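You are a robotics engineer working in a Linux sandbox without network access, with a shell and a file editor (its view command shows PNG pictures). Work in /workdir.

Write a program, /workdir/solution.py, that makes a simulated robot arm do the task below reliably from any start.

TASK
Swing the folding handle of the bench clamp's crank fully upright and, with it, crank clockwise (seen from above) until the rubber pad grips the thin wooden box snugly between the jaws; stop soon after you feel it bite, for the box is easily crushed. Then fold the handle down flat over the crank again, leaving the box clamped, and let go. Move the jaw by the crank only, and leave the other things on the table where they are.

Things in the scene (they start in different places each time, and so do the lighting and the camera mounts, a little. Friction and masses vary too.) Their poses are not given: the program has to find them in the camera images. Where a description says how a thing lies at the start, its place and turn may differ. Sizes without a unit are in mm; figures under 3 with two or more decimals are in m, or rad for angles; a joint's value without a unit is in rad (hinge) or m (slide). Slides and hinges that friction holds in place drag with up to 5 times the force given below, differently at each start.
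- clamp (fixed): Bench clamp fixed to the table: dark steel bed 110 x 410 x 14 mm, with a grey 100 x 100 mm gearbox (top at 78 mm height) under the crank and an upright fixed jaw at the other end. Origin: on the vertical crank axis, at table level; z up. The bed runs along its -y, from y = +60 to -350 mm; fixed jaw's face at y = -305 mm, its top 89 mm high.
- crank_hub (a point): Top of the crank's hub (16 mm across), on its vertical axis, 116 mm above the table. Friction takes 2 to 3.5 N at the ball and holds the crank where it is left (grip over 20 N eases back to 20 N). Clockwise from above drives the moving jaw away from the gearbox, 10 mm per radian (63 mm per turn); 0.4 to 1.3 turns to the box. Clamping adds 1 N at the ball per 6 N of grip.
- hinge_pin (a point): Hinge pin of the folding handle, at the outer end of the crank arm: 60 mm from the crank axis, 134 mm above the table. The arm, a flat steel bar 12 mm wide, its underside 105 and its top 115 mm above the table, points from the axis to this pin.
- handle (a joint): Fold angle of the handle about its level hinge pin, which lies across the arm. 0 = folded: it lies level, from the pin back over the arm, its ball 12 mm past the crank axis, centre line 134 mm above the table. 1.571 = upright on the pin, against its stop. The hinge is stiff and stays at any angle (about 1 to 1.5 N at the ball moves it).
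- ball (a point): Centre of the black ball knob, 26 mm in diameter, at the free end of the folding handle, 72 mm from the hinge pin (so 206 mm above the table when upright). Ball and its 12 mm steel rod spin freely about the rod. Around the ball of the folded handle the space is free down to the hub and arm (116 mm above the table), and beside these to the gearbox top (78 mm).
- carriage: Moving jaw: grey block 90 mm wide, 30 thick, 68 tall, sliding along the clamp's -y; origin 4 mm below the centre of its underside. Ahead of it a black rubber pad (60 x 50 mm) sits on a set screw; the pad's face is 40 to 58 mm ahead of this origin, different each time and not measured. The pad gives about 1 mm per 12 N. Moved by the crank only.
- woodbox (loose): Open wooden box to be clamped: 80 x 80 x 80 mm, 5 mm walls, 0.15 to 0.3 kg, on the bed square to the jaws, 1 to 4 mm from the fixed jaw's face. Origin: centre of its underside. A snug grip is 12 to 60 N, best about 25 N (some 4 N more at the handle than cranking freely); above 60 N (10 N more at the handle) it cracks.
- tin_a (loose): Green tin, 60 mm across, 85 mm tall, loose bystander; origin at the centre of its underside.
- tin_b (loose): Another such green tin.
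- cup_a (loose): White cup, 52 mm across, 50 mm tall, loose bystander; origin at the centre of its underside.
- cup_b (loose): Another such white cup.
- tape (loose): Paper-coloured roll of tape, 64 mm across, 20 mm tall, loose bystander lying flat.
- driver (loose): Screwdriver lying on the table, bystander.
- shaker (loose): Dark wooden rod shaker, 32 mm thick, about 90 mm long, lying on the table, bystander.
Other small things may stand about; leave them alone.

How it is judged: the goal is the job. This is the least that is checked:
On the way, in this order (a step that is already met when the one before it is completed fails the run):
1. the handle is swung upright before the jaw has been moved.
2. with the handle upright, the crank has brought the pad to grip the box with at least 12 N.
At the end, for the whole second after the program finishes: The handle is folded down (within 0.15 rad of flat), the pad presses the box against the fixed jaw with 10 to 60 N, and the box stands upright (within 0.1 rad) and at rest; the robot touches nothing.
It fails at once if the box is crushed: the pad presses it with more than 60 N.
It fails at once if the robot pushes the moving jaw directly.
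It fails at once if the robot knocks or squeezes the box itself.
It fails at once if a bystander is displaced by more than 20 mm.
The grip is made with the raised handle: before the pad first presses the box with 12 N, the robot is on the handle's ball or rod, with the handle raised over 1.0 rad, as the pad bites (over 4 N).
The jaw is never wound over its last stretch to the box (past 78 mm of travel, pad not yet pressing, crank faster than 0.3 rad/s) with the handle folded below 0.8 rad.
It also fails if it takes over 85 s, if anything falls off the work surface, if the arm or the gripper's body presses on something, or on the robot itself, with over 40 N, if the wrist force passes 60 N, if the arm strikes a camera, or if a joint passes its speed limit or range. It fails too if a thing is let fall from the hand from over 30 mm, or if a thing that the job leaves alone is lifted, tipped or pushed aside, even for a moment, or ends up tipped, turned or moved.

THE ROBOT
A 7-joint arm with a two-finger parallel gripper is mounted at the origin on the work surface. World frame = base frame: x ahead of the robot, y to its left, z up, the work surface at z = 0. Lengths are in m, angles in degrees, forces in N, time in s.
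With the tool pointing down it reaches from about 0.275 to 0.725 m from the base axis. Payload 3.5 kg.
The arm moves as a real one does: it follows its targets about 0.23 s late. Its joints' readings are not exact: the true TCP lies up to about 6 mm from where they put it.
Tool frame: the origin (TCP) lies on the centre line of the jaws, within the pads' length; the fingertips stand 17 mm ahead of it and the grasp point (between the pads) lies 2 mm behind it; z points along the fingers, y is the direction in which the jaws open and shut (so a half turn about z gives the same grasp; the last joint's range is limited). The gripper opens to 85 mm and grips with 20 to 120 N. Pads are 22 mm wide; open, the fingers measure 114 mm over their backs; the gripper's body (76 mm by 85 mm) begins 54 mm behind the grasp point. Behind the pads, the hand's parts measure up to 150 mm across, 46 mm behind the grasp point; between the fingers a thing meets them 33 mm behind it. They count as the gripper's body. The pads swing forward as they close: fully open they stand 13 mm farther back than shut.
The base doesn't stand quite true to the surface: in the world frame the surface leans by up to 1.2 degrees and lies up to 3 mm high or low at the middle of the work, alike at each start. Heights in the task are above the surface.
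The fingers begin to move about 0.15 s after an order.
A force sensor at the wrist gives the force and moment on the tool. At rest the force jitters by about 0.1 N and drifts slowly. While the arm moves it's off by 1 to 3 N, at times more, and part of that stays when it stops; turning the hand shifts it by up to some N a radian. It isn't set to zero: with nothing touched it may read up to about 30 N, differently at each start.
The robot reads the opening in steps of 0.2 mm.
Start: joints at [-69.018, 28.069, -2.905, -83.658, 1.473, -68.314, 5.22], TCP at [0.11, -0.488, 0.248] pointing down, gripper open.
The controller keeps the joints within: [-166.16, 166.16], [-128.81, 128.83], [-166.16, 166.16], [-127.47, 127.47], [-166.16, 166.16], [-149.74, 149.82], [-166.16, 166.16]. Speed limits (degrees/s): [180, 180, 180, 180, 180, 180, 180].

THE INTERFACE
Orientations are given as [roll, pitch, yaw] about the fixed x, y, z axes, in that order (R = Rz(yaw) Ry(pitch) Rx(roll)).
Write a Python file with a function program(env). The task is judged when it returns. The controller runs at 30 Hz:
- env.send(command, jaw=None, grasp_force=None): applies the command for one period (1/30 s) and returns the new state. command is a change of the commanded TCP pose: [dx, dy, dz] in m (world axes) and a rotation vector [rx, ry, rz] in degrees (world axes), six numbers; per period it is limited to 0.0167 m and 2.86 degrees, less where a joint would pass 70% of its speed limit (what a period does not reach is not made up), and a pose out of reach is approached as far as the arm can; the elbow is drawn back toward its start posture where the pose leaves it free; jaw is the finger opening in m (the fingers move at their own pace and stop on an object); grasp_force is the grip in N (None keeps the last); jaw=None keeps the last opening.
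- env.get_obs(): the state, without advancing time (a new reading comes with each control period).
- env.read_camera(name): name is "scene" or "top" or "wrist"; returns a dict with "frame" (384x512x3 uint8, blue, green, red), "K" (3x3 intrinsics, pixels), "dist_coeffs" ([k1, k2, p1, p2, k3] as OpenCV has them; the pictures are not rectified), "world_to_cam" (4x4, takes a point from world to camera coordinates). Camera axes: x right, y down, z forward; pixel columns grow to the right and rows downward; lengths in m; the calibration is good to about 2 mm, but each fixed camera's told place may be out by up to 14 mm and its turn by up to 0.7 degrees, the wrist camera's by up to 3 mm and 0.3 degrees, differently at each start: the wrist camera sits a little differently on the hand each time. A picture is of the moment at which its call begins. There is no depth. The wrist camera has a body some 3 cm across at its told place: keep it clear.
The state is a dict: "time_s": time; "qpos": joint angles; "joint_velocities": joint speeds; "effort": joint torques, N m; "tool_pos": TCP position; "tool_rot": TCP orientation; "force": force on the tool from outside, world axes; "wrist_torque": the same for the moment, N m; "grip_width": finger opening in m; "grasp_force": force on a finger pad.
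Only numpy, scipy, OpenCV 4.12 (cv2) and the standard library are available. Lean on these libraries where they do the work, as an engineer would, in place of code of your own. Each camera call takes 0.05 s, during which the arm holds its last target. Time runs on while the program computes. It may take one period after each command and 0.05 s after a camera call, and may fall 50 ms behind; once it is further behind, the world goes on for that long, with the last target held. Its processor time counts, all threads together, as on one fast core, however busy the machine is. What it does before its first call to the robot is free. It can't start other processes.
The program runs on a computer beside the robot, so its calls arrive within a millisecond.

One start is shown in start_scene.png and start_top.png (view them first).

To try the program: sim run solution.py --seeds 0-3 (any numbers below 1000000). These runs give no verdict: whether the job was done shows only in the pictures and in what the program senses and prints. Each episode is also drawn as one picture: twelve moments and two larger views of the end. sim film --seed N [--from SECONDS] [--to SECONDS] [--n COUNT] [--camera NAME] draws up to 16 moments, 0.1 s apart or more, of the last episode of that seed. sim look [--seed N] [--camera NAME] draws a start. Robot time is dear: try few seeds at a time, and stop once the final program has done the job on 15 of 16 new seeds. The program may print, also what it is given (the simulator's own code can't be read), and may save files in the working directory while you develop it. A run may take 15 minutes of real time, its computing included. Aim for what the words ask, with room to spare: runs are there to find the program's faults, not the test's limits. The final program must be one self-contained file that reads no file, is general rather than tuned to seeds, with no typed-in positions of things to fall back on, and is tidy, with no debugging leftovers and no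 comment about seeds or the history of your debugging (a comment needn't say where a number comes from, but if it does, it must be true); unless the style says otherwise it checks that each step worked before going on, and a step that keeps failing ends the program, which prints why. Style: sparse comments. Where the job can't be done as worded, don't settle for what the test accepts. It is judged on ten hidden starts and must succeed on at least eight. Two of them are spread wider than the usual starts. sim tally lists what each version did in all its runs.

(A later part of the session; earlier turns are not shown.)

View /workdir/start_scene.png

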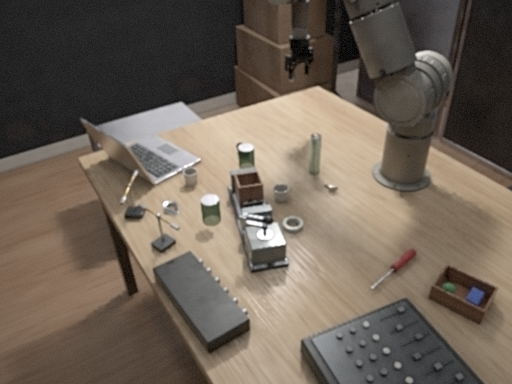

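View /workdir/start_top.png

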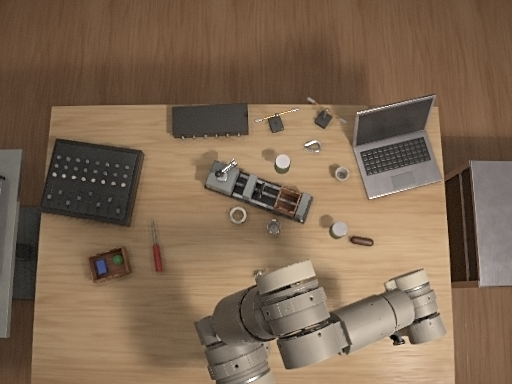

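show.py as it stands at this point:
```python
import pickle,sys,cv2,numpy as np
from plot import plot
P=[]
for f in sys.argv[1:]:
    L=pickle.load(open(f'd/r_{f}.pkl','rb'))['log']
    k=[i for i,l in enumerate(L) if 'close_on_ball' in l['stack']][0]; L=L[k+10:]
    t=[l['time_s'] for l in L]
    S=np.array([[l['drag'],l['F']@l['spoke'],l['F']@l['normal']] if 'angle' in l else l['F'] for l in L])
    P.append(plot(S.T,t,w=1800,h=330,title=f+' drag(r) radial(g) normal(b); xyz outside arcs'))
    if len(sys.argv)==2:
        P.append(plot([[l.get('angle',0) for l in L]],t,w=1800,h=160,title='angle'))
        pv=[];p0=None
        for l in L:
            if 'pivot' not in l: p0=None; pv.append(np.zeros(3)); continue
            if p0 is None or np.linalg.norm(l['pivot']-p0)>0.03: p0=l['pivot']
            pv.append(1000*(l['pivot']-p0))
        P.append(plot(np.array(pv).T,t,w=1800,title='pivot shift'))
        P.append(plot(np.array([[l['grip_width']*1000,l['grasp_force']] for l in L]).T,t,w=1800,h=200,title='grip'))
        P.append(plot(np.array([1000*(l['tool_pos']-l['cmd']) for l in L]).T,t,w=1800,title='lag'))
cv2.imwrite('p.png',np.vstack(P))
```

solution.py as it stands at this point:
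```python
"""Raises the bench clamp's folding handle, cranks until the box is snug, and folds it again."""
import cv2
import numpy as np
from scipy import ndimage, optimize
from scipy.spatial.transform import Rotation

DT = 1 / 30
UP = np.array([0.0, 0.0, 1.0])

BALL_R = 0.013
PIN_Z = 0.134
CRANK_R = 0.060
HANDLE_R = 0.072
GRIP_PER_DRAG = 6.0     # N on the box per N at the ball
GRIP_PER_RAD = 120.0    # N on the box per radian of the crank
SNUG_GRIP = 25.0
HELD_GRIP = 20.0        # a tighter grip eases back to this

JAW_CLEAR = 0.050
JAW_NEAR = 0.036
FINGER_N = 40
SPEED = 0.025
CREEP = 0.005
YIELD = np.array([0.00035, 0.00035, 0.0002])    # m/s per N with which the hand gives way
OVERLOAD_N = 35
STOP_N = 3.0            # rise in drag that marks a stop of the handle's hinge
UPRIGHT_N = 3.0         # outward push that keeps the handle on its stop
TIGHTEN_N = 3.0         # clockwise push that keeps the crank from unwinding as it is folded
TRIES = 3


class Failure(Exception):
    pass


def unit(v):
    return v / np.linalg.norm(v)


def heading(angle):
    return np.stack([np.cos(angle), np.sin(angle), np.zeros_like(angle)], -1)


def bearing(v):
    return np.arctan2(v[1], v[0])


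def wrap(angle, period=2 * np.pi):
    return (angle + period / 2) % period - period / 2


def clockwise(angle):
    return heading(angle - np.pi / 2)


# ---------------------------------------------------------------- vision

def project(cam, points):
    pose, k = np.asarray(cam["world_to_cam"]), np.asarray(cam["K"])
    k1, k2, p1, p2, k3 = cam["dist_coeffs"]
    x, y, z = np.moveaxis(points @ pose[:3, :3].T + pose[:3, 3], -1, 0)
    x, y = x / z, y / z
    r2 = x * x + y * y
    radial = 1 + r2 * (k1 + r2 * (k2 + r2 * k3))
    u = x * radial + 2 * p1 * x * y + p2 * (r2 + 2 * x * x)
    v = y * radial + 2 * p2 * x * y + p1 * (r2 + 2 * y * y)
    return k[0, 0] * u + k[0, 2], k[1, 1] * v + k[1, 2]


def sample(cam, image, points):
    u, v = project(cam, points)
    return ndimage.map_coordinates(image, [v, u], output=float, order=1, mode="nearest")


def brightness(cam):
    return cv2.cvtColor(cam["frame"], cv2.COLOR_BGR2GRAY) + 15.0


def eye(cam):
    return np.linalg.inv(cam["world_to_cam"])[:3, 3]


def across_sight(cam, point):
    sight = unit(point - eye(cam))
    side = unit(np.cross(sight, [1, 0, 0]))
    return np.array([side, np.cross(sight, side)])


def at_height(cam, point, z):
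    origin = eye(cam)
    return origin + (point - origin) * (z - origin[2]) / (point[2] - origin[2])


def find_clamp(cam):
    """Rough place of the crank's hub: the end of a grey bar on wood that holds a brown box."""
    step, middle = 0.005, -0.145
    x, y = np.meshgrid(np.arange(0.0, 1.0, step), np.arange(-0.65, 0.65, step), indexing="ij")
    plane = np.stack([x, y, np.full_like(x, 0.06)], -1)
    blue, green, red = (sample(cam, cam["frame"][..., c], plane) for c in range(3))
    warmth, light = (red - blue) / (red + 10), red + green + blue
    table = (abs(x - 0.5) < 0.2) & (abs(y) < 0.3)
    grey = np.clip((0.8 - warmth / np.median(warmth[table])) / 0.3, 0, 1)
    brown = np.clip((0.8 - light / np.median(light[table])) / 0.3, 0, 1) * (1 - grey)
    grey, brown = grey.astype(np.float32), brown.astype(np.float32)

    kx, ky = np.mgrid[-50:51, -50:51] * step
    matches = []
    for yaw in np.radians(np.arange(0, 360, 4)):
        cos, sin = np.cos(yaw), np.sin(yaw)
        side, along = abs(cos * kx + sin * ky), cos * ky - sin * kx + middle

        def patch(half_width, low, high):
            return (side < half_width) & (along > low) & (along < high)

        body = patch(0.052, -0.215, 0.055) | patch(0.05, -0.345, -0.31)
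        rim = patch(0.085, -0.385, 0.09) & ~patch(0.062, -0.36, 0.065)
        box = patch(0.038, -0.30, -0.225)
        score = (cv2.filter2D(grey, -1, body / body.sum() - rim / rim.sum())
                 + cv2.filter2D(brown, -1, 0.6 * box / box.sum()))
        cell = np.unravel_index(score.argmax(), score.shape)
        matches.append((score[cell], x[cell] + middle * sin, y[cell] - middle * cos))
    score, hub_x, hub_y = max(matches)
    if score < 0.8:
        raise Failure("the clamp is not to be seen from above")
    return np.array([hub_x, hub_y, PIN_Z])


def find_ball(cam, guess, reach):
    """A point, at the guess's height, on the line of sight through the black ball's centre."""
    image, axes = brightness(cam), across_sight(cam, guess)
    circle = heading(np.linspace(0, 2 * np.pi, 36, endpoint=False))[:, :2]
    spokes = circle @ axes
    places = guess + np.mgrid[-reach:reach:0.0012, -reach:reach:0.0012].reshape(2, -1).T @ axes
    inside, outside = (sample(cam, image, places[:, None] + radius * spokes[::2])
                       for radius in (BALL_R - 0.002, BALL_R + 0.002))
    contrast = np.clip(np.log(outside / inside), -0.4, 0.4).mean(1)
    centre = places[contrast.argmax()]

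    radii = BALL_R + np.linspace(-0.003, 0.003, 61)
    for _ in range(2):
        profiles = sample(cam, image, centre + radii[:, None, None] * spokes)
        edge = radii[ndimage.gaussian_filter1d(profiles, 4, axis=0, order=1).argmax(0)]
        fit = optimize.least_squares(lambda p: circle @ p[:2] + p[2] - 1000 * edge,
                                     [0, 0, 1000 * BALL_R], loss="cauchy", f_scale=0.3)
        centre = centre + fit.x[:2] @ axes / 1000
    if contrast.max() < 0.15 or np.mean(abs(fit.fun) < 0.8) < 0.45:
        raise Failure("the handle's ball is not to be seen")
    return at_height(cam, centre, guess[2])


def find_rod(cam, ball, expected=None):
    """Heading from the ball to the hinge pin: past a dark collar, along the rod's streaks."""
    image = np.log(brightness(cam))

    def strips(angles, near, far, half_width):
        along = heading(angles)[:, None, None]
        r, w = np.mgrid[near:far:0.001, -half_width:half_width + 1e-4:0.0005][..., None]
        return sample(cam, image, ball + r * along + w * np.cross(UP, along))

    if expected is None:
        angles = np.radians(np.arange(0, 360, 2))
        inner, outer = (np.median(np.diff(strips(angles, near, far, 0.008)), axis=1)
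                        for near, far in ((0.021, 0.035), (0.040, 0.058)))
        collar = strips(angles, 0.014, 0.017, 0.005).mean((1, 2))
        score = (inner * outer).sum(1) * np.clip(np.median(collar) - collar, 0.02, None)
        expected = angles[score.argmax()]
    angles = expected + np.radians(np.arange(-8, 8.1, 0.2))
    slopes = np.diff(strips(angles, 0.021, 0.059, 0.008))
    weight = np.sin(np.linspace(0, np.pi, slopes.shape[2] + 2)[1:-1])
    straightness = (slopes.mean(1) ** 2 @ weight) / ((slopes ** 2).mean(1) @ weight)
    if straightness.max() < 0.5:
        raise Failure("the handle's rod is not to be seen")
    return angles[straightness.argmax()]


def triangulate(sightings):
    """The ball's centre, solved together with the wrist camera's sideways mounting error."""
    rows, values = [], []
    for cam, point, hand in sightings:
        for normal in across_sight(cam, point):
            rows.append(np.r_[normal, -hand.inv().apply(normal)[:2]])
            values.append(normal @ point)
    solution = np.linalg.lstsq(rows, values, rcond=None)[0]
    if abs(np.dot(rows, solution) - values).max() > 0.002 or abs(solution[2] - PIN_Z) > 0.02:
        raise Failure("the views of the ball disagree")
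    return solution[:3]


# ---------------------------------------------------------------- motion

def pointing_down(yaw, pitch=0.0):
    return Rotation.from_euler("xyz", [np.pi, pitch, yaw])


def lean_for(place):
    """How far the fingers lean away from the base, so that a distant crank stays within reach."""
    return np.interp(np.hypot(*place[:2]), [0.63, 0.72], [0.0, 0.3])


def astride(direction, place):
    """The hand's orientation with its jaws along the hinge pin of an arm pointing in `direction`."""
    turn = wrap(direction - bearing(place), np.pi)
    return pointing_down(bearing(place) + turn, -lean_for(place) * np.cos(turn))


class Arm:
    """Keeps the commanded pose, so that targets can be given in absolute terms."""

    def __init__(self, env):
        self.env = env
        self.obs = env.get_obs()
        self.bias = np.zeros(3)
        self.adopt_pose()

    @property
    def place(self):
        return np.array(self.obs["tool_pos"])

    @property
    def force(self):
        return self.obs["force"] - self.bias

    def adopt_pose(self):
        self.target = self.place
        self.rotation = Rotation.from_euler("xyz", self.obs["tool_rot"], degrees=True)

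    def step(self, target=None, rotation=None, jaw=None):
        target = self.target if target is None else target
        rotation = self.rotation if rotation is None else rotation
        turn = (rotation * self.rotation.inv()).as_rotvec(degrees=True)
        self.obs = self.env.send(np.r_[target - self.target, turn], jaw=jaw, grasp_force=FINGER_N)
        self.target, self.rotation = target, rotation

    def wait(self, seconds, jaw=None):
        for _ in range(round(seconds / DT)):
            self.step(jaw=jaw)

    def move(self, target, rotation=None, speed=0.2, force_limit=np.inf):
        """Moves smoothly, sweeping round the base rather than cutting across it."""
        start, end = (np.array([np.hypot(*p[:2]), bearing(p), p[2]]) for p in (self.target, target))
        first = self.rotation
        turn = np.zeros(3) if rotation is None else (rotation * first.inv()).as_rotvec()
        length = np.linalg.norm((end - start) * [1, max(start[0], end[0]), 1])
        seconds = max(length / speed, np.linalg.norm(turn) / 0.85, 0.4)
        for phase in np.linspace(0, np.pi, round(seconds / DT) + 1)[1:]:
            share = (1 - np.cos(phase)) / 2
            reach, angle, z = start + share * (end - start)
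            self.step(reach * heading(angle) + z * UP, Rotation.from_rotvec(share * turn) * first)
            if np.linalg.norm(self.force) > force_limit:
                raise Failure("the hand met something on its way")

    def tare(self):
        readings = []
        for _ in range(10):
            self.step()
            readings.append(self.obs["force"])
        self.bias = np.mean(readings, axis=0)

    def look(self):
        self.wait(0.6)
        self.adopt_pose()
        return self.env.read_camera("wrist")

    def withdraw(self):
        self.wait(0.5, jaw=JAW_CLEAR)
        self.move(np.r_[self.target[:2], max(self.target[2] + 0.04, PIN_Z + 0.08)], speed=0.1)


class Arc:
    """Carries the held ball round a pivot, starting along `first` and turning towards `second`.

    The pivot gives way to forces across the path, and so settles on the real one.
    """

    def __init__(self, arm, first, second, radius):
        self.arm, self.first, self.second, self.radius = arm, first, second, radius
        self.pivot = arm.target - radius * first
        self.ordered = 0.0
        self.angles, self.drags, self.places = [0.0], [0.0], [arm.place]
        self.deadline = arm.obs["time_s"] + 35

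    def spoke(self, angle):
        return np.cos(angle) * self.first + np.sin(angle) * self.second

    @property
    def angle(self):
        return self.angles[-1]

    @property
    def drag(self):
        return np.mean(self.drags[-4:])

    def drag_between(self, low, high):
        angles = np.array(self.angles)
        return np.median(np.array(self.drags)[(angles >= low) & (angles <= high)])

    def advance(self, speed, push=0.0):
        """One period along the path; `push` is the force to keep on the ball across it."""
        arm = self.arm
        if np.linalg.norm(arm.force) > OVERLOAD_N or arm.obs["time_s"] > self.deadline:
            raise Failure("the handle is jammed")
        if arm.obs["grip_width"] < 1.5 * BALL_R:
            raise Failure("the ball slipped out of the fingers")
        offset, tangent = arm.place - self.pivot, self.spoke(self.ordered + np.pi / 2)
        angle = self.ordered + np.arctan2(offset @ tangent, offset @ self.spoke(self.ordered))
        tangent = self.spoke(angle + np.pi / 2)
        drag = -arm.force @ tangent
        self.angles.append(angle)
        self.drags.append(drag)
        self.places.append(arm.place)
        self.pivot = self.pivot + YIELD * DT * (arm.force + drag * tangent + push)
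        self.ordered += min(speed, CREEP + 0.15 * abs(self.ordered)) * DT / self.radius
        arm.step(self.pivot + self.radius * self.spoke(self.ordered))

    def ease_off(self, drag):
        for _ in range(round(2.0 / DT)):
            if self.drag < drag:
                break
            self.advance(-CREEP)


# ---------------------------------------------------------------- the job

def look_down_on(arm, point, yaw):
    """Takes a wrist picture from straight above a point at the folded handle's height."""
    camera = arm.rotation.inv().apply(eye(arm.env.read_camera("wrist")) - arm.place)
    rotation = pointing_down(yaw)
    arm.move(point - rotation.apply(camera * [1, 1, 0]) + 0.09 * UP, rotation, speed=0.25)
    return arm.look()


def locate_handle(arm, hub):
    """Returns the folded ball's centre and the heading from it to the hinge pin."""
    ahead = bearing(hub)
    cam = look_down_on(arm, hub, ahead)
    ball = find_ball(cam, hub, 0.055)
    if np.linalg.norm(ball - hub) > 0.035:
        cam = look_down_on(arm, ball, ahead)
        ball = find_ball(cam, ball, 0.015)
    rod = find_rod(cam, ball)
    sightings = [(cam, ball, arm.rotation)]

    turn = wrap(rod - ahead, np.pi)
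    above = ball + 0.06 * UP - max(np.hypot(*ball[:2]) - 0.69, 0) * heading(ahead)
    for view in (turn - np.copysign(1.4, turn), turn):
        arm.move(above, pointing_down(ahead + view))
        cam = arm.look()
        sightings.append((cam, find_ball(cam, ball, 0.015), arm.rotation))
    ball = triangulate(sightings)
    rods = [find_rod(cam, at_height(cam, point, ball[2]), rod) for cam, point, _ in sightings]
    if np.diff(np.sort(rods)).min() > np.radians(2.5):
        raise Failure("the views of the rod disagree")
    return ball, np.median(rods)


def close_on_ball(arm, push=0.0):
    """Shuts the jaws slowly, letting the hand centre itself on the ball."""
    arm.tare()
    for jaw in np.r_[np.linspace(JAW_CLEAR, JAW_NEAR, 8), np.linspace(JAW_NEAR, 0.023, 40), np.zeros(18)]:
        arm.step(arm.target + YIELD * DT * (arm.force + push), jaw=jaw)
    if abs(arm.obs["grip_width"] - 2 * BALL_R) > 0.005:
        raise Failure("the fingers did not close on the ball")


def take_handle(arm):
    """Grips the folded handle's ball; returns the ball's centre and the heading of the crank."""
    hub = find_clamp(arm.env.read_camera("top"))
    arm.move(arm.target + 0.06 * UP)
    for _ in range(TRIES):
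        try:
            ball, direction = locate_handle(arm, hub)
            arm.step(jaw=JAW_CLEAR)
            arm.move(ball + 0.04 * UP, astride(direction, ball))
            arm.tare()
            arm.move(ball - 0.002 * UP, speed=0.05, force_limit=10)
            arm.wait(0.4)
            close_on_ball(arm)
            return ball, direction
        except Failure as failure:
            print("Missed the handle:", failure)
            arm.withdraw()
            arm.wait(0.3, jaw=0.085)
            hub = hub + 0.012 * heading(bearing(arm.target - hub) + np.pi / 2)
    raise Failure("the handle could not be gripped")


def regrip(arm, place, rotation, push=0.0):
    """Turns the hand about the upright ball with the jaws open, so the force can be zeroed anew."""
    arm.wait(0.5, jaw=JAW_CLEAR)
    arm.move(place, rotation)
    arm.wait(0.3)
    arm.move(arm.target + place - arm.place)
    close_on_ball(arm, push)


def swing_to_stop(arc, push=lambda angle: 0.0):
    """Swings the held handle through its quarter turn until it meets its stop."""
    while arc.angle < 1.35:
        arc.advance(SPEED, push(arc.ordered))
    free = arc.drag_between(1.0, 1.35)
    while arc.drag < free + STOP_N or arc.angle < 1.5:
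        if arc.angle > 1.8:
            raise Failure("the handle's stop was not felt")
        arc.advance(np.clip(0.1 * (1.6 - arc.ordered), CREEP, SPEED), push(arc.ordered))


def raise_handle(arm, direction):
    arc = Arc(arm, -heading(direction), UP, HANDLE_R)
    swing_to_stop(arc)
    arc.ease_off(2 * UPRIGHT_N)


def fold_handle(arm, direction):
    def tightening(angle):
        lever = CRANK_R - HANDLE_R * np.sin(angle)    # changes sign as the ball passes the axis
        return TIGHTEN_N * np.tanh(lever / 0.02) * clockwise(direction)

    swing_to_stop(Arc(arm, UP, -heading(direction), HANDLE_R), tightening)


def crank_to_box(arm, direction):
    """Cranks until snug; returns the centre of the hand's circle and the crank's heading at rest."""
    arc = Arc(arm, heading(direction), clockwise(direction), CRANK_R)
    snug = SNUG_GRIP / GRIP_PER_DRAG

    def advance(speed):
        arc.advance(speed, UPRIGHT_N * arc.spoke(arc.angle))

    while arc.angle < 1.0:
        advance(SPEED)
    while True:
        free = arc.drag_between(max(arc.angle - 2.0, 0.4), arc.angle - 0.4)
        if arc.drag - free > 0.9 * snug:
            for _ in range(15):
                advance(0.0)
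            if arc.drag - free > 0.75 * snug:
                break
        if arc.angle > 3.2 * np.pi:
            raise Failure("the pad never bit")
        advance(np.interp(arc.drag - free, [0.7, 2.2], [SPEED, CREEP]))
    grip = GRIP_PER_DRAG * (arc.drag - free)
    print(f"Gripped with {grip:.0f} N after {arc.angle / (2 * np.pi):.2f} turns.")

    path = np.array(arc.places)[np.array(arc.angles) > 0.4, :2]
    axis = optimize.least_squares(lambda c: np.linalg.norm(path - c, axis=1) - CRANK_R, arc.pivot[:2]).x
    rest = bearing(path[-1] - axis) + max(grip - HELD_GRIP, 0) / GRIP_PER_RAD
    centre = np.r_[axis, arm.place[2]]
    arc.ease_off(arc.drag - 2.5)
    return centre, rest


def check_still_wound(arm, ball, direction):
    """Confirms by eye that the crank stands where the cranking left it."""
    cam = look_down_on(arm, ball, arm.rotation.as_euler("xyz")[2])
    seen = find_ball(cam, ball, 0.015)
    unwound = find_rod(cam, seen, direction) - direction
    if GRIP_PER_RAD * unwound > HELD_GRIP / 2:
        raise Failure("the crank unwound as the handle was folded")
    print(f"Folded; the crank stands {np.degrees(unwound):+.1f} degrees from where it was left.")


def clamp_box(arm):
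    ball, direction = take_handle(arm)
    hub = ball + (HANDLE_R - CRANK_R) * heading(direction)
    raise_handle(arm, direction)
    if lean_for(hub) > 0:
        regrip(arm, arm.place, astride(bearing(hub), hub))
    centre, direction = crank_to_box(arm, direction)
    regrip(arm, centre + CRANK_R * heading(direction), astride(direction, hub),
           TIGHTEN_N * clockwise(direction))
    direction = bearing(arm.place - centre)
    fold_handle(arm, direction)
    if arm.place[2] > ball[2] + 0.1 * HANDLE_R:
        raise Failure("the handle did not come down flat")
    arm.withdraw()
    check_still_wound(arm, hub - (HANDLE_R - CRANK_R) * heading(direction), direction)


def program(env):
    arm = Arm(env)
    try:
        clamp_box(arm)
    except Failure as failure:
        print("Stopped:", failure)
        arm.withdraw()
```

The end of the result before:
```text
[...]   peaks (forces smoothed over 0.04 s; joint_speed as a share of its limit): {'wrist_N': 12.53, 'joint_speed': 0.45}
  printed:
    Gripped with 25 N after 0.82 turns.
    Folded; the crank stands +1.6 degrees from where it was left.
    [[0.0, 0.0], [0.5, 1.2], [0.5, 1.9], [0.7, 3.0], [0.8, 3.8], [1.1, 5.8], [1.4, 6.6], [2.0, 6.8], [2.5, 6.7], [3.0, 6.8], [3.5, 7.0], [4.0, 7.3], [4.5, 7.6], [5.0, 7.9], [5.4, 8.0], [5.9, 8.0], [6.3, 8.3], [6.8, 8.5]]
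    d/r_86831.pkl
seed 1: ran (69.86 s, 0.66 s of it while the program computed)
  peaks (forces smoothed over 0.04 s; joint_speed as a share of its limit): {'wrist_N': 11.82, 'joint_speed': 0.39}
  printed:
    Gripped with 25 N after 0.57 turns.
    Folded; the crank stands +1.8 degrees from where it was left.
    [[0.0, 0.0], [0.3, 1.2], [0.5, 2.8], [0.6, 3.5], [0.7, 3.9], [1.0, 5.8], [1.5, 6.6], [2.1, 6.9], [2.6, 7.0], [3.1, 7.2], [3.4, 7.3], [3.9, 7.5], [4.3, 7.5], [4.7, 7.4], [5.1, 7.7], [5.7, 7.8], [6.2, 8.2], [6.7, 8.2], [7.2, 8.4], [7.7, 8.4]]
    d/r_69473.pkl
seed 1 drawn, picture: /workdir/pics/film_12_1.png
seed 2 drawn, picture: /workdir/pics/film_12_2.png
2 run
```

```bash
cd /workdir; python3 ana.py 86831 69473; cat solution.py wrap.txt > dev.py; sim run dev.py --seeds 100-104 | tee out.txt; python3 ana.py $(grep -o 'r_[0-9]*' out.txt | cut -c3-);python3 show.py $(grep -o 'r_[0-9]*' out.txt | cut -c3-)
```

View /workdir/p.png

```text
86831 r=0.463 free=3.7(max dev 0.5) peak=25N onset=13.2 slope=-3.26 regrip=3.5 final=4.8 -> grip~19N  foldtq[-0,37] raise tq 1.6 stop 1.63/1.62 inward 1.6 dz=0.6
69473 r=0.571 free=3.7(max dev 0.5) peak=25N onset=12.9 slope=-3.14 regrip=2.8 final=4.8 -> grip~19N  foldtq[-0,42] raise tq 1.2 stop 1.61/1.61 inward 0.5 dz=-0.1
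seed 100: ran (53.15 s, 0.58 s of it while the program computed)
  peaks (forces smoothed over 0.04 s; joint_speed as a share of its limit): {'wrist_N': 13.02, 'joint_speed': 0.4}
  printed:
    Gripped with 25 N after 0.59 turns.
    Folded; the crank stands +0.0 degrees from where it was left.
    d/r_67182.pkl
seed 101: ran (48.31 s, 0.61 s of it while the program computed)
  peaks (forces smoothed over 0.04 s; joint_speed as a share of its limit): {'wrist_N': 12.57, 'joint_speed': 0.4}
  printed:
    Gripped with 25 N after 0.60 turns.
    Folded; the crank stands +2.6 degrees from where it was left.
    d/r_93691.pkl
seed 102: ran (50.65 s, 0.62 s of it while the program computed)
  peaks (forces smoothed over 0.04 s; joint_speed as a share of its limit): {'wrist_N': 11.11, 'joint_speed': 0.39}
  printed:
    Gripped with 23 N after 0.72 turns.
    Folded; the crank stands +1.8 degrees from where it was left.
    d/r_93695.pkl
seed 103: ran (52.66 s, 0.59 s of it while the program computed)
  peaks (forces smoothed over 0.04 s; joint_speed as a share of its limit): {'wrist_N': 11.35, 'joint_speed': 0.38}
  printed:
    Gripped with 25 N after 1.02 turns.
    Folded; the crank stands +1.8 degrees from where it was left.
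    d/r_41906.pkl
seed 104: ran (48.47 s, 0.47 s of it while the program computed)
  peaks (forces smoothed over 0.04 s; joint_speed as a share of its limit): {'wrist_N': 10.17, 'joint_speed': 0.38}
  printed:
    Gripped with 25 N after 0.62 turns.
    Folded; the crank stands +2.0 degrees from where it was left.
    d/r_40835.pkl
seed 100 drawn, picture: /workdir/pics/film_17_100.png
seed 101 drawn, picture: /workdir/pics/film_17_101.png
seed 102 drawn, picture: /workdir/pics/film_17_102.png
seed 103 drawn, picture: /workdir/pics/film_17_103.png
seed 104 drawn, picture: /workdir/pics/film_17_104.png
5 run
67182 r=0.673 free=3.4(max dev 0.5) peak=25N onset=11.4 slope=-2.94 regrip=2.7 final=2.0 -> grip~21N  foldtq[-0,43] raise tq 0.9 stop 1.60/1.64 inward 2.7 dz=1.2
93691 r=0.510 free=3.7(max dev 0.5) peak=25N onset=13.0 slope=-3.32 regrip=3.0 final=5.2 -> grip~18N  foldtq[-0,36] raise tq 1.0 stop 1.61/1.64 inward 1.1 dz=-0.8
93695 r=0.511 free=3.7(max dev 0.6) peak=23N onset=13.0 slope=-3.56 regrip=3.2 final=4.8 -> grip~19N  foldtq[-2,41] raise tq 1.6 stop 1.62/1.62 inward 1.4 dz=1.2
41906 r=0.613 free=3.6(max dev 0.7) peak=26N onset=12.9 slope=-3.15 regrip=2.2 final=4.0 -> grip~21N  foldtq[-0,33] raise tq 1.5 stop 1.63/1.61 inward 1.3 dz=-0.5
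40835 r=0.582 free=3.3(max dev 0.6) peak=25N onset=12.9 slope=-3.29 regrip=2.2 final=3.4 -> grip~22N  foldtq[-1,37] raise tq 1.0 stop 1.61/1.61 inward 0.5 dz=0.0
```

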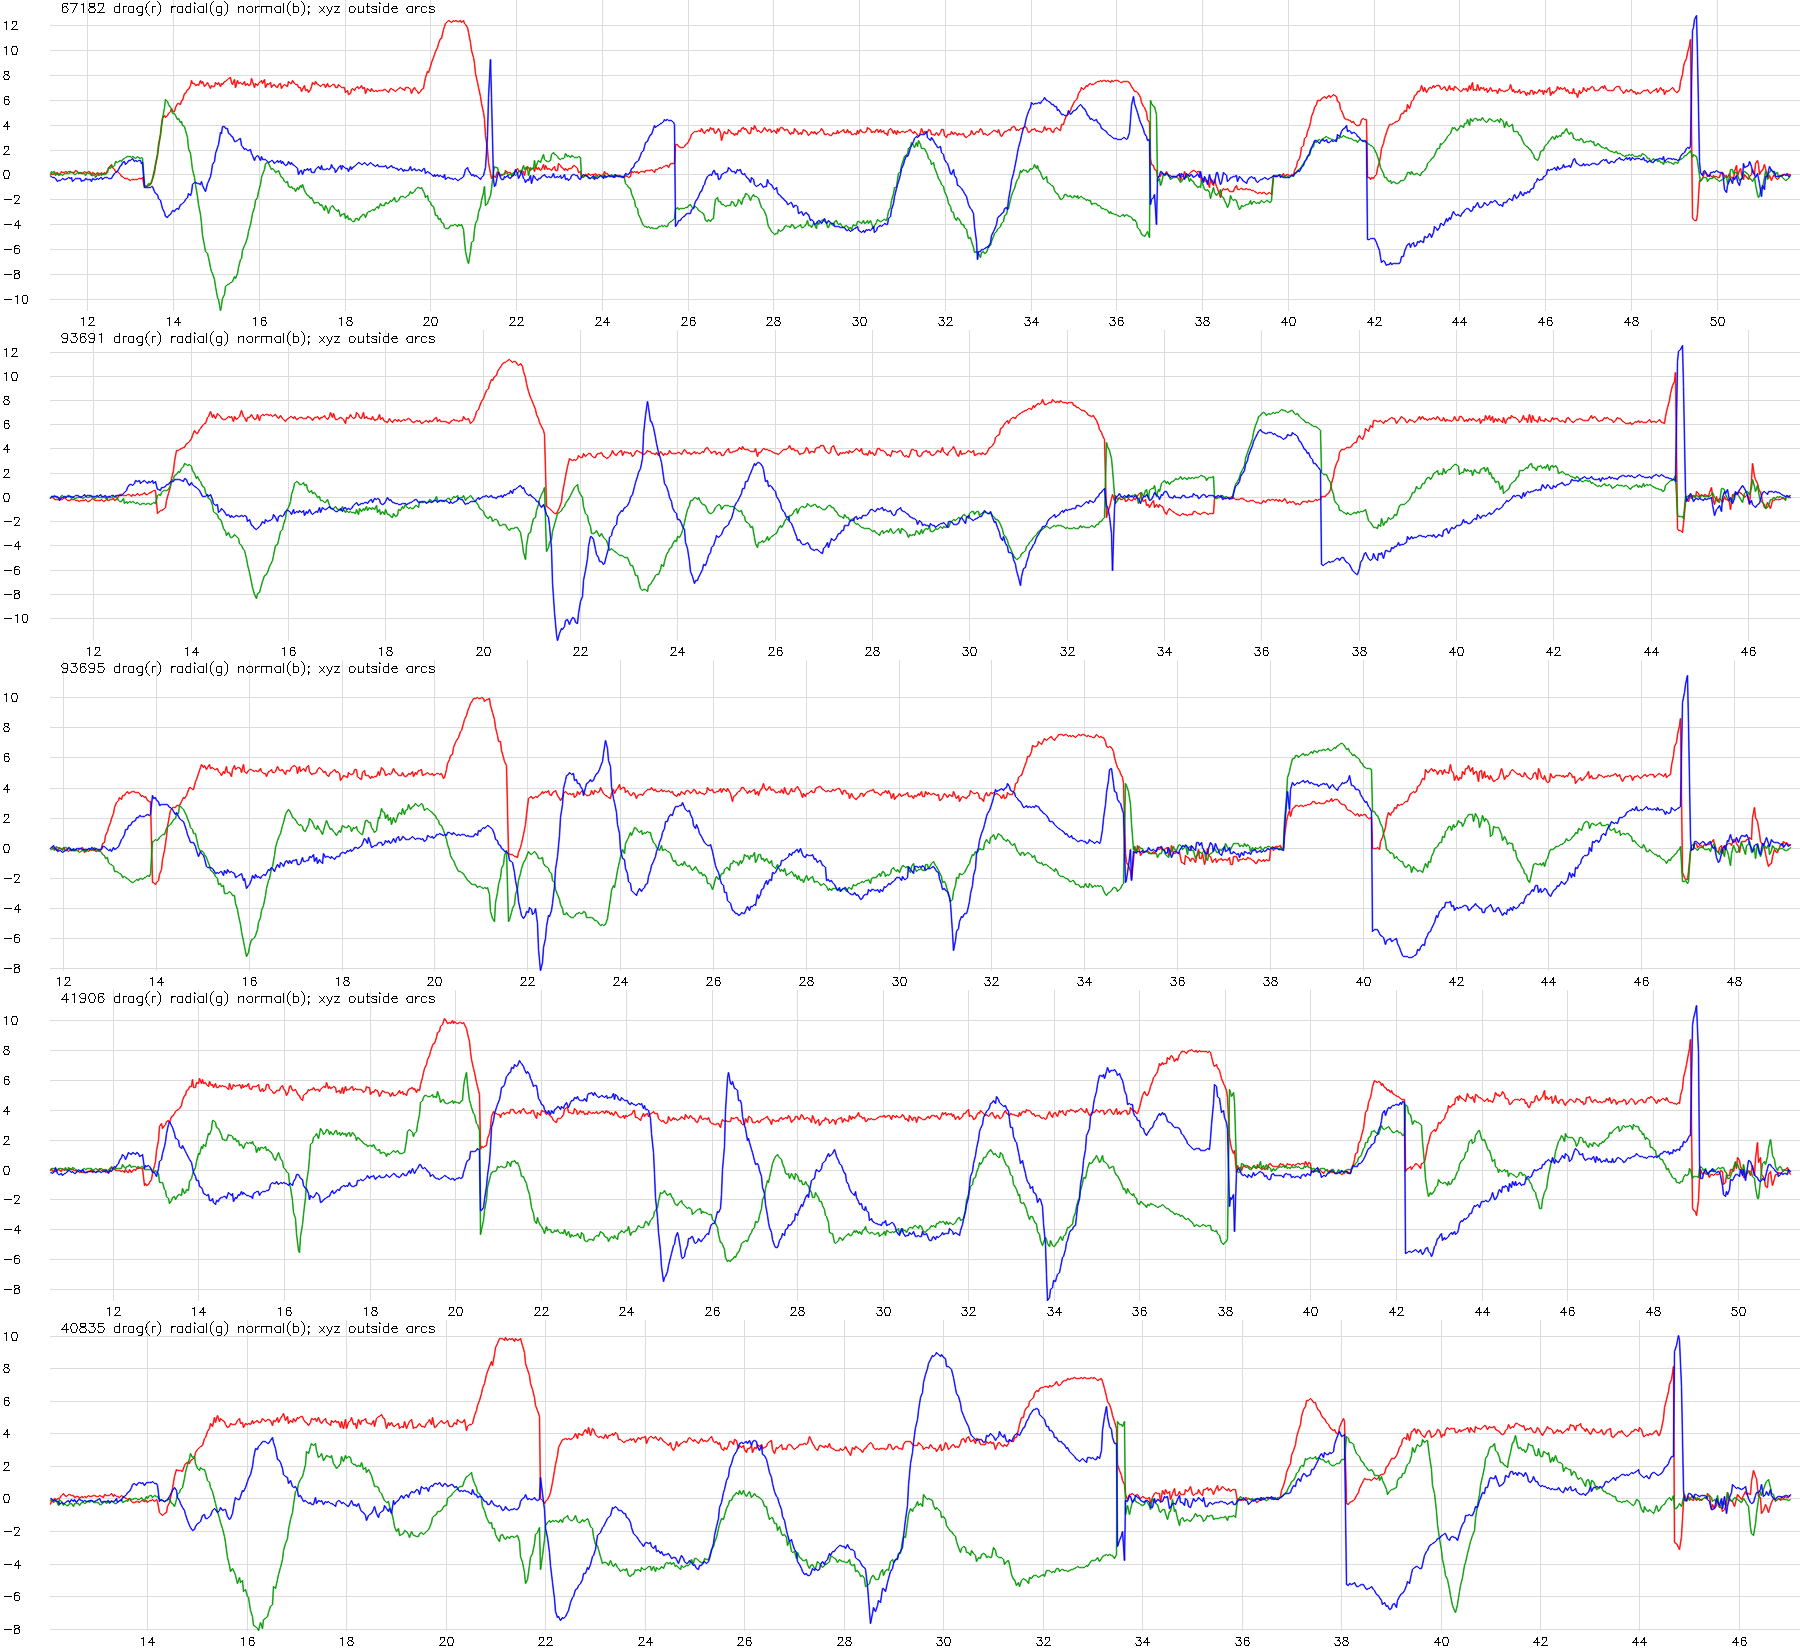

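```bash
cd /workdir; cat > marg.py <<'E'
import pickle,glob,numpy as np,cv2,re
src=open('solution.py').read()
src=src.replace("    if score < ","    print('   clamp',round(score,2),end=' ')\n    if score < ").replace("    if contrast.max() <","    print('| ball %.2f/%.2f %.2f'%(contrast.max(),contrast[np.linalg.norm(places-centre,axis=1)>.012].max(),np.mean(abs(fit.fun)<.8)),end=' ')\n    if contrast.max() <").replace("        expected = angles[score.argmax()]\n","        expected = angles[score.argmax()]\n        print('rod2nd %.2f'%(score[np.cos(angles-expected)<.95].max()/score.max()),end=' ')\n").replace("    if straightness.max() <","    print('st %.2f'%straightness.max(),end=' ')\n    if straightness.max() <")
S=type('S',(),{})();g={};exec(src,g);S.__dict__.update(g)
import sys
if len(sys.argv)==1:
  for f in sorted(glob.glob('d/r_*')):
    c=pickle.load(open(f,'rb'))['cams']; print(f[4:-4],end=''); h=S.find_clamp(c[0][1]); b=S.find_ball(c[2][1],h,.055); r=S.find_rod(c[2][1],b); print('off %.0f'%(1000*np.linalg.norm(b-h)),end=' ')
    k=4 if np.linalg.norm(b-h)>.035 else 2
    for n,cam,o in c[k+1:k+3]:
        p=S.find_ball(cam,b,.015); print('%.1f'%np.degrees(S.find_rod(cam,p,r)-r),end=' ')
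    print()
else:
  cam=pickle.load(open('d/p0.pkl','rb'))['top']; T=[]
  for s,sh in [(10,45),(19,35),(19,50),(28,35),(28,55),(40,35),(40,55),(30,35),(30,50),(32,50),(23,50),(34,30)]:
    im=cv2.imread(f'd/top_{s}.png'); cam['frame']=im; h0=S.find_clamp(cam)
    src_=cv2.imread('d/top_12.png'); f=src_.astype(float); m=((f[...,2]-f[...,0])/(f[...,2]+10)<0.27); m[:252]=0; m[:,:185]=0; m[:,440:]=0
    m=cv2.morphologyEx(m.astype(np.uint8),cv2.MORPH_CLOSE,np.ones((7,7)))>0
    im=im.copy(); mm=np.roll(m,-sh,0); im[mm]=np.roll(src_,-sh,0)[mm]; cam['frame']=im
    try: h=S.find_clamp(cam); print(s,sh,(1000*(h-h0)).round())
    except Exception as e: print(s,e)
    T.append(im[100:300,130:390])
  cv2.imwrite('m.png',np.vstack([np.hstack(T[i:i+6]) for i in (0,6)]))
E
python3 marg.py; python3 marg.py x
```

View /workdir/m.png

View /workdir/pics/film_17_100.png

```text
40835   clamp 1.28 | ball 0.36/0.15 0.83 rod2nd 0.00 st 0.97 off 37 | ball 0.33/0.16 0.89 st 0.97 -0.8 | ball 0.35/0.11 0.72 st 0.83 -0.4 
41906   clamp 1.41 | ball 0.36/0.14 0.94 rod2nd 0.09 st 0.82 off 18 | ball 0.34/0.15 0.92 st 0.74 -0.6 | ball 0.36/0.13 0.75 st 0.82 -1.2 
67182   clamp 1.2 | ball 0.35/0.26 0.83 rod2nd 0.07 st 0.95 off 24 | ball 0.35/0.14 0.97 st 0.93 -1.0 | ball 0.32/0.11 0.72 st 0.91 0.4 
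69473   clamp 1.34 | ball 0.35/0.21 0.86 rod2nd 0.07 st 0.89 off 33 | ball 0.32/0.12 0.94 st 0.86 1.2 | ball 0.32/0.19 0.72 st 0.88 1.0 
69700   clamp 1.34 | ball 0.30/0.25 0.92 rod2nd 0.52 st 0.86 off 35 
80737   clamp 1.27 | ball 0.38/0.21 0.86 rod2nd 0.01 st 0.91 off 25 | ball 0.39/0.20 1.00 st 0.94 0.0 | ball 0.37/0.14 0.72 st 0.91 0.6 
86831   clamp 1.4 | ball 0.40/0.27 0.86 rod2nd 0.11 st 0.87 off 21 | ball 0.34/0.16 0.75 st 0.95 0.2 | ball 0.35/0.14 0.67 st 0.86 0.4 
93691   clamp 1.16 | ball 0.38/0.27 0.89 rod2nd 0.05 st 0.88 off 21 | ball 0.35/0.14 0.64 st 0.96 -1.0 | ball 0.33/0.21 0.72 st 0.92 -1.4 
93695   clamp 1.22 | ball 0.37/0.25 0.97 rod2nd 0.00 st 0.96 off 3 | ball 0.35/0.18 0.64 st 0.90 -0.2 | ball 0.34/0.18 0.75 st 0.91 -0.2 
97944   clamp 1.34 | ball 0.40/0.24 0.92 rod2nd 0.07 st 0.97 off 16 | ball 0.38/0.12 0.78 st 0.91 0.6 | ball 0.35/0.16 0.78 st 0.84 -0.2 
   clamp 1.3    clamp 1.12 10 45 [332. 183.   0.]
   clamp 1.2    clamp 0.98 19 35 [234. -19.   0.]
   clamp 1.2    clamp 0.97 19 50 [234. -19.   0.]
   clamp 1.34    clamp 0.99 28 35 [272. -48.   0.]
   clamp 1.34    clamp 0.98 28 55 [272. -48.   0.]
   clamp 1.25    clamp 1.12 40 35 [262.  55.   0.]
   clamp 1.25    clamp 1.11 40 55 [262.  55.   0.]
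   clamp 1.34    clamp 1.06 30 35 [5. 0. 0.]
   clamp 1.34    clamp 0.99 30 50 [395. -45.   0.]
   clamp 1.28    clamp 1.1 32 50 [375.  30.   0.]
   clamp 1.37    clamp 0.97 23 50 [ 390. -120.    0.]
   clamp 1.19    clamp 0.94 34 30 [-5. 10.  0.]
```

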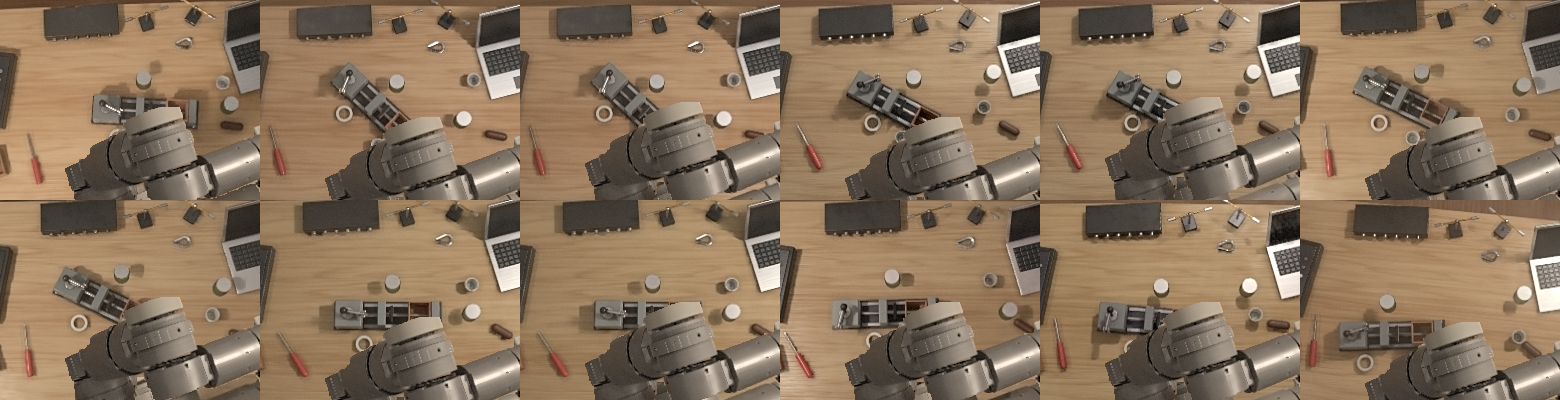

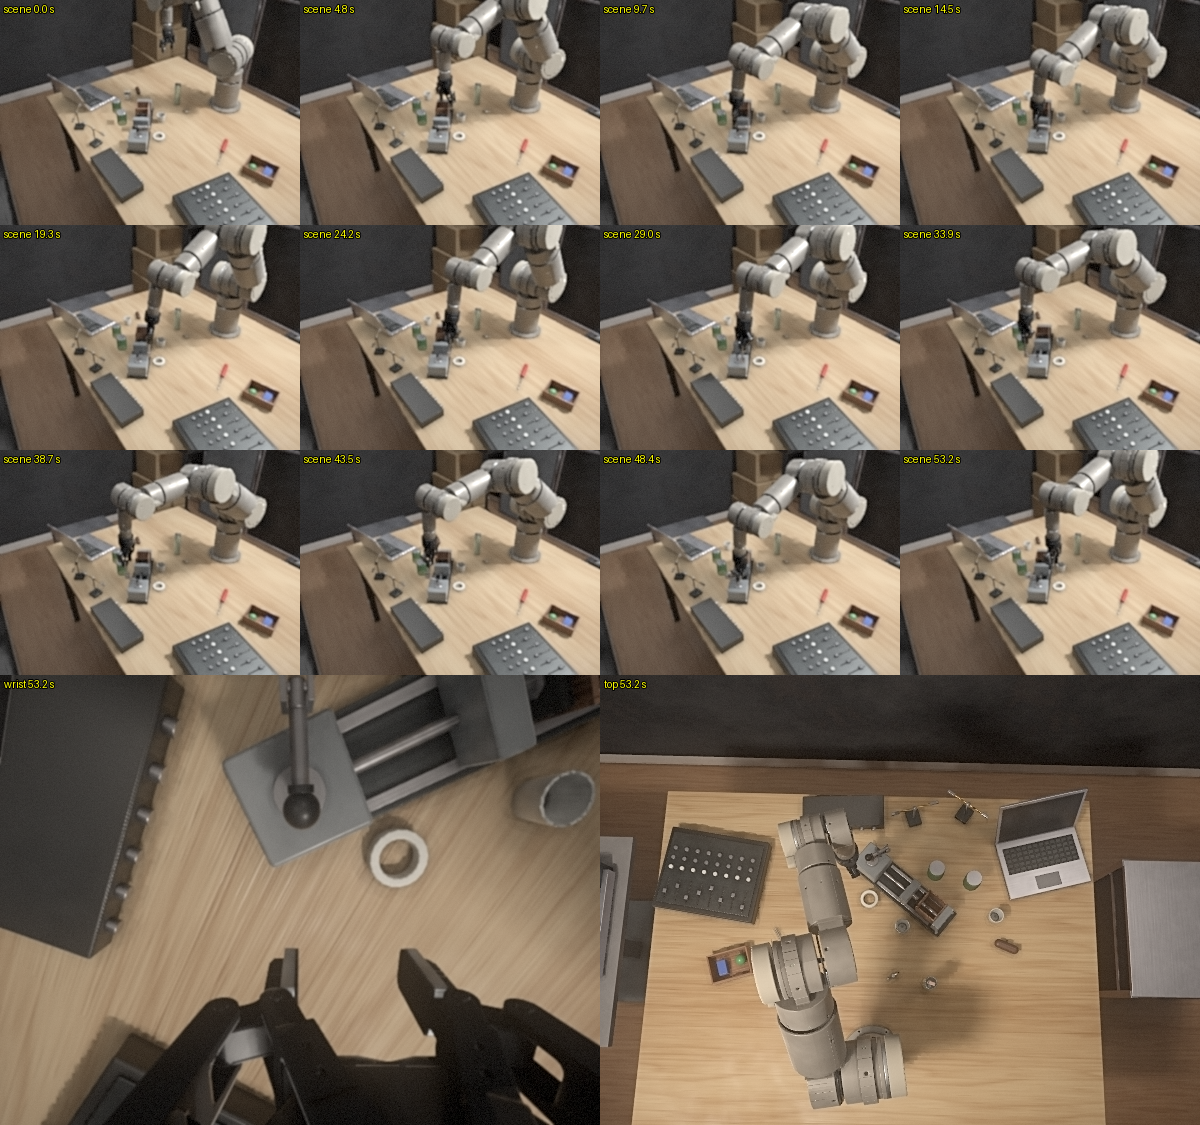

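```bash
cd /workdir; python3 - <<'E'
s=open('solution.py').read()
def rep(a,b):
    global s
    assert s.count(a)==1,a
    s=s.replace(a,b)
a=s.index("def find_clamp"); b=s.index("def find_ball")
s=s[:a]+'''def find_clamp(cam):
    """Rough place of the crank's hub, from the pattern of gearbox, dark bed and brown box on wood."""
    step, middle = 0.005, -0.145
    x, y = np.mgrid[0.0:1.0:step, -0.65:0.65:step]
    plane = np.stack([x, y, np.full_like(x, 0.06)], -1)
    blue, green, red = (sample(cam, cam["frame"][..., c], plane) for c in range(3))
    table = (abs(x - 0.5) < 0.2) & (abs(y) < 0.3)
    warmth, light = (m / np.median(m[table]) for m in ((red - blue) / (red + 10), red + green + blue))
    grey = np.clip((0.8 - warmth) / 0.3, 0, 1)
    dark = np.clip((0.8 - light) / 0.4, 0, 1)
    brown = np.clip((0.85 - light) / 0.3, 0, 1) * np.clip((warmth - 0.8) / 0.3, 0, 1)

    kx, ky = np.mgrid[-50:51, -50:51] * step
    matches = []
    for yaw in np.radians(np.arange(0, 360, 4)):
        cos, sin = np.cos(yaw), np.sin(yaw)
        side, along = abs(cos * kx + sin * ky), cos * ky - sin * kx + middle

        def patch(half_width, low, high):
            return (side < half_width) & (along > low) & (along < high)

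        gearbox, bed, box = patch(0.045, -0.045, 0.045), patch(0.04, -0.215, -0.06), patch(0.038, -0.3, -0.225)
        body = patch(0.052, -0.215, 0.055) | patch(0.05, -0.345, -0.31)
        rim = patch(0.085, -0.385, 0.09) & ~patch(0.062, -0.36, 0.065)
        terms = ((grey, body / body.sum() - rim / rim.sum()),
                 (dark, 0.6 * (bed / bed.sum() - gearbox / gearbox.sum())),
                 (brown, 0.6 * box / box.sum()))
        score = sum(cv2.filter2D(image.astype(np.float32), -1, kernel) for image, kernel in terms)
        hub_x, hub_y = x + middle * sin, y - middle * cos
        score[abs(np.hypot(hub_x, hub_y) - 0.53) > 0.25] = 0    # out of the arm's reach
        cell = np.unravel_index(score.argmax(), score.shape)
        matches.append((score[cell], hub_x[cell], hub_y[cell]))
    score, hub_x, hub_y = max(matches)
    if score < 0.6:
        raise Failure("the clamp is not to be seen from above")
    return np.array([hub_x, hub_y, PIN_Z])


'''+s[b:]
rep('''    contrast = np.clip(np.log(outside / inside), -0.4, 0.4).mean(1)
''','''    steps = np.clip(np.log(outside / inside), -0.5, 0.5)
    contrast = steps.mean(1) - 0.5 * steps.std(1)
''')
rep("contrast.max() < 0.15","contrast.max() < 0.1")
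rep("UPRIGHT_N = 3.0 ","UPRIGHT_N = 4.0 ")
rep("arc.ease_off(2 * UPRIGHT_N)","arc.ease_off(1.5 * UPRIGHT_N)")
open('solution.py','w').write(s)
m=open('marg.py').read()
m=m.replace("print('   clamp',round(score,2),end=' ')","print('   clamp %.2f/%.2f'%(score,max([0]+[q[0] for q in matches if np.hypot(q[1]-hub_x,q[2]-hub_y)>.05])),end=' ')")
m+='''
  for s in range(10,46):
    cam['frame']=cv2.imread(f'd/top_{s}.png'); h=S.find_clamp(cam); print(s,h[:2].round(3),end='\\n' if s%3==0 else '')
'''
open('marg.py','w').write(m)
E
python3 marg.py; python3 marg.py x
```

```text
40835   clamp 1.52/1.13 | ball 0.37/0.15 0.81 rod2nd 0.00 st 0.97 off 35 | ball 0.31/0.09 0.89 st 0.97 -0.8 | ball 0.35/0.04 0.72 st 0.83 -0.4 
41906   clamp 1.55/1.29 | ball 0.36/0.06 0.97 rod2nd 0.10 st 0.82 off 18 | ball 0.31/0.09 0.92 st 0.74 -0.6 | ball 0.35/0.06 0.78 st 0.82 -1.2 
67182   clamp 1.34/1.20 | ball 0.34/0.20 0.83 rod2nd 0.07 st 0.95 off 24 | ball 0.34/0.08 0.97 st 0.93 -1.0 | ball 0.27/0.03 0.72 st 0.91 0.4 
69473   clamp 1.50/1.39 | ball 0.34/0.14 0.86 rod2nd 0.07 st 0.89 off 33 | ball 0.29/0.04 0.94 st 0.86 1.2 | ball 0.28/0.12 0.72 st 0.88 1.0 
69700   clamp 1.50/1.39 | ball 0.26/0.17 0.92 rod2nd 0.52 st 0.86 off 35 
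80737   clamp 1.51/1.22 | ball 0.42/0.13 0.86 rod2nd 0.01 st 0.91 off 25 | ball 0.44/0.13 1.00 st 0.94 0.0 | ball 0.39/0.06 0.72 st 0.91 0.6 
86831   clamp 1.55/1.18 | ball 0.47/0.19 0.86 rod2nd 0.11 st 0.87 off 11 | ball 0.31/0.07 0.75 st 0.95 0.2 | ball 0.35/0.07 0.67 st 0.86 0.4 
93691   clamp 1.42/1.26 | ball 0.42/0.21 0.92 rod2nd 0.04 st 0.88 off 21 | ball 0.34/0.09 0.61 st 0.96 -1.0 | ball 0.30/0.14 0.72 st 0.92 -1.4 
93695   clamp 1.43/1.10 | ball 0.41/0.19 0.97 rod2nd 0.00 st 0.96 off 8 | ball 0.35/0.12 0.64 st 0.90 -0.2 | ball 0.33/0.11 0.69 st 0.91 0.0 
97944   clamp 1.53/1.29 | ball 0.47/0.16 0.92 rod2nd 0.07 st 0.97 off 16 | ball 0.41/0.05 0.78 st 0.91 0.6 | ball 0.34/0.11 0.81 st 0.84 0.2 
   clamp 1.54/1.33    clamp 1.32/1.31 10 45 [217. 160.   0.]
   clamp 1.43/1.06    clamp 0.97/0.96 19 35 [109.  92.   0.]
   clamp 1.43/1.06    clamp 0.95/0.93 19 50 [109.  92.   0.]
   clamp 1.48/1.09    clamp 1.12/1.04 28 35 [0. 5. 0.]
   clamp 1.48/1.09    clamp 1.01/0.99 28 55 [-16. 264.   0.]
   clamp 1.48/1.39    clamp 1.39/1.36 40 35 [157. -92.   0.]
   clamp 1.48/1.39    clamp 1.38/1.36 40 55 [162. -92.   0.]
   clamp 1.60/1.26    clamp 1.29/1.26 30 35 [5. 0. 0.]
   clamp 1.60/1.26    clamp 1.26/1.22 30 50 [274.  62.   0.]
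   clamp 1.48/1.20    clamp 1.23/1.20 32 50 [271. -51.   0.]
   clamp 1.54/1.07    clamp 1.09/1.07 23 50 [245.   1.   0.]
   clamp 1.34/1.00    clamp 1.10/1.01 34 30 [-5. -0.  0.]
   clamp 1.54/1.33 10 [0.495 0.005]   clamp 1.39/1.27 11 [0.675 0.077]   clamp 1.63/1.21 12 [0.585 0.22 ]
   clamp 1.43/1.20 13 [0.605 0.23 ]   clamp 1.54/1.10 14 [0.477 0.153]   clamp 1.44/1.00 15 [0.63  0.122]
   clamp 1.55/1.14 16 [ 0.58  -0.011]   clamp 1.39/1.33 17 [0.535 0.204]   clamp 1.51/1.23 18 [0.515 0.259]
   clamp 1.43/1.06 19 [0.611 0.069]   clamp 1.49/1.06 20 [0.55  0.082]   clamp 1.36/0.99 21 [0.68  0.079]
   clamp 1.57/0.98 22 [0.63  0.155]   clamp 1.54/1.07 23 [0.47  0.135]   clamp 1.44/1.17 24 [0.61  0.079]
   clamp 1.29/1.19 25 [ 0.677 -0.072]   clamp 1.42/1.33 26 [ 0.55 -0.03]   clamp 1.51/1.02 27 [0.55  0.049]
   clamp 1.48/1.09 28 [0.583 0.093]   clamp 1.55/1.08 29 [0.575 0.009]   clamp 1.60/1.26 30 [0.475 0.07 ]
   clamp 1.39/1.13 31 [ 0.575 -0.066]   clamp 1.48/1.20 32 [0.485 0.16 ]   clamp 1.52/1.03 33 [0.66  0.202]
   clamp 1.34/1.00 34 [0.4  0.21]   clamp 1.45/1.23 35 [0.571 0.022]   clamp 1.50/0.96 36 [0.535 0.204]
   clamp 1.61/1.27 37 [0.54  0.227]   clamp 1.45/1.18 38 [0.515 0.175]   clamp 1.56/0.98 39 [0.619 0.087]
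   clamp 1.48/1.39 40 [0.589 0.142]   clamp 1.13/0.98 41 [0.52  0.202]   clamp 1.43/0.92 42 [0.63  0.059]
   clamp 1.52/1.39 43 [0.58  0.085]   clamp 1.57/1.13 44 [0.426 0.147]   clamp 1.65/1.34 45 [0.58 0.02]
```

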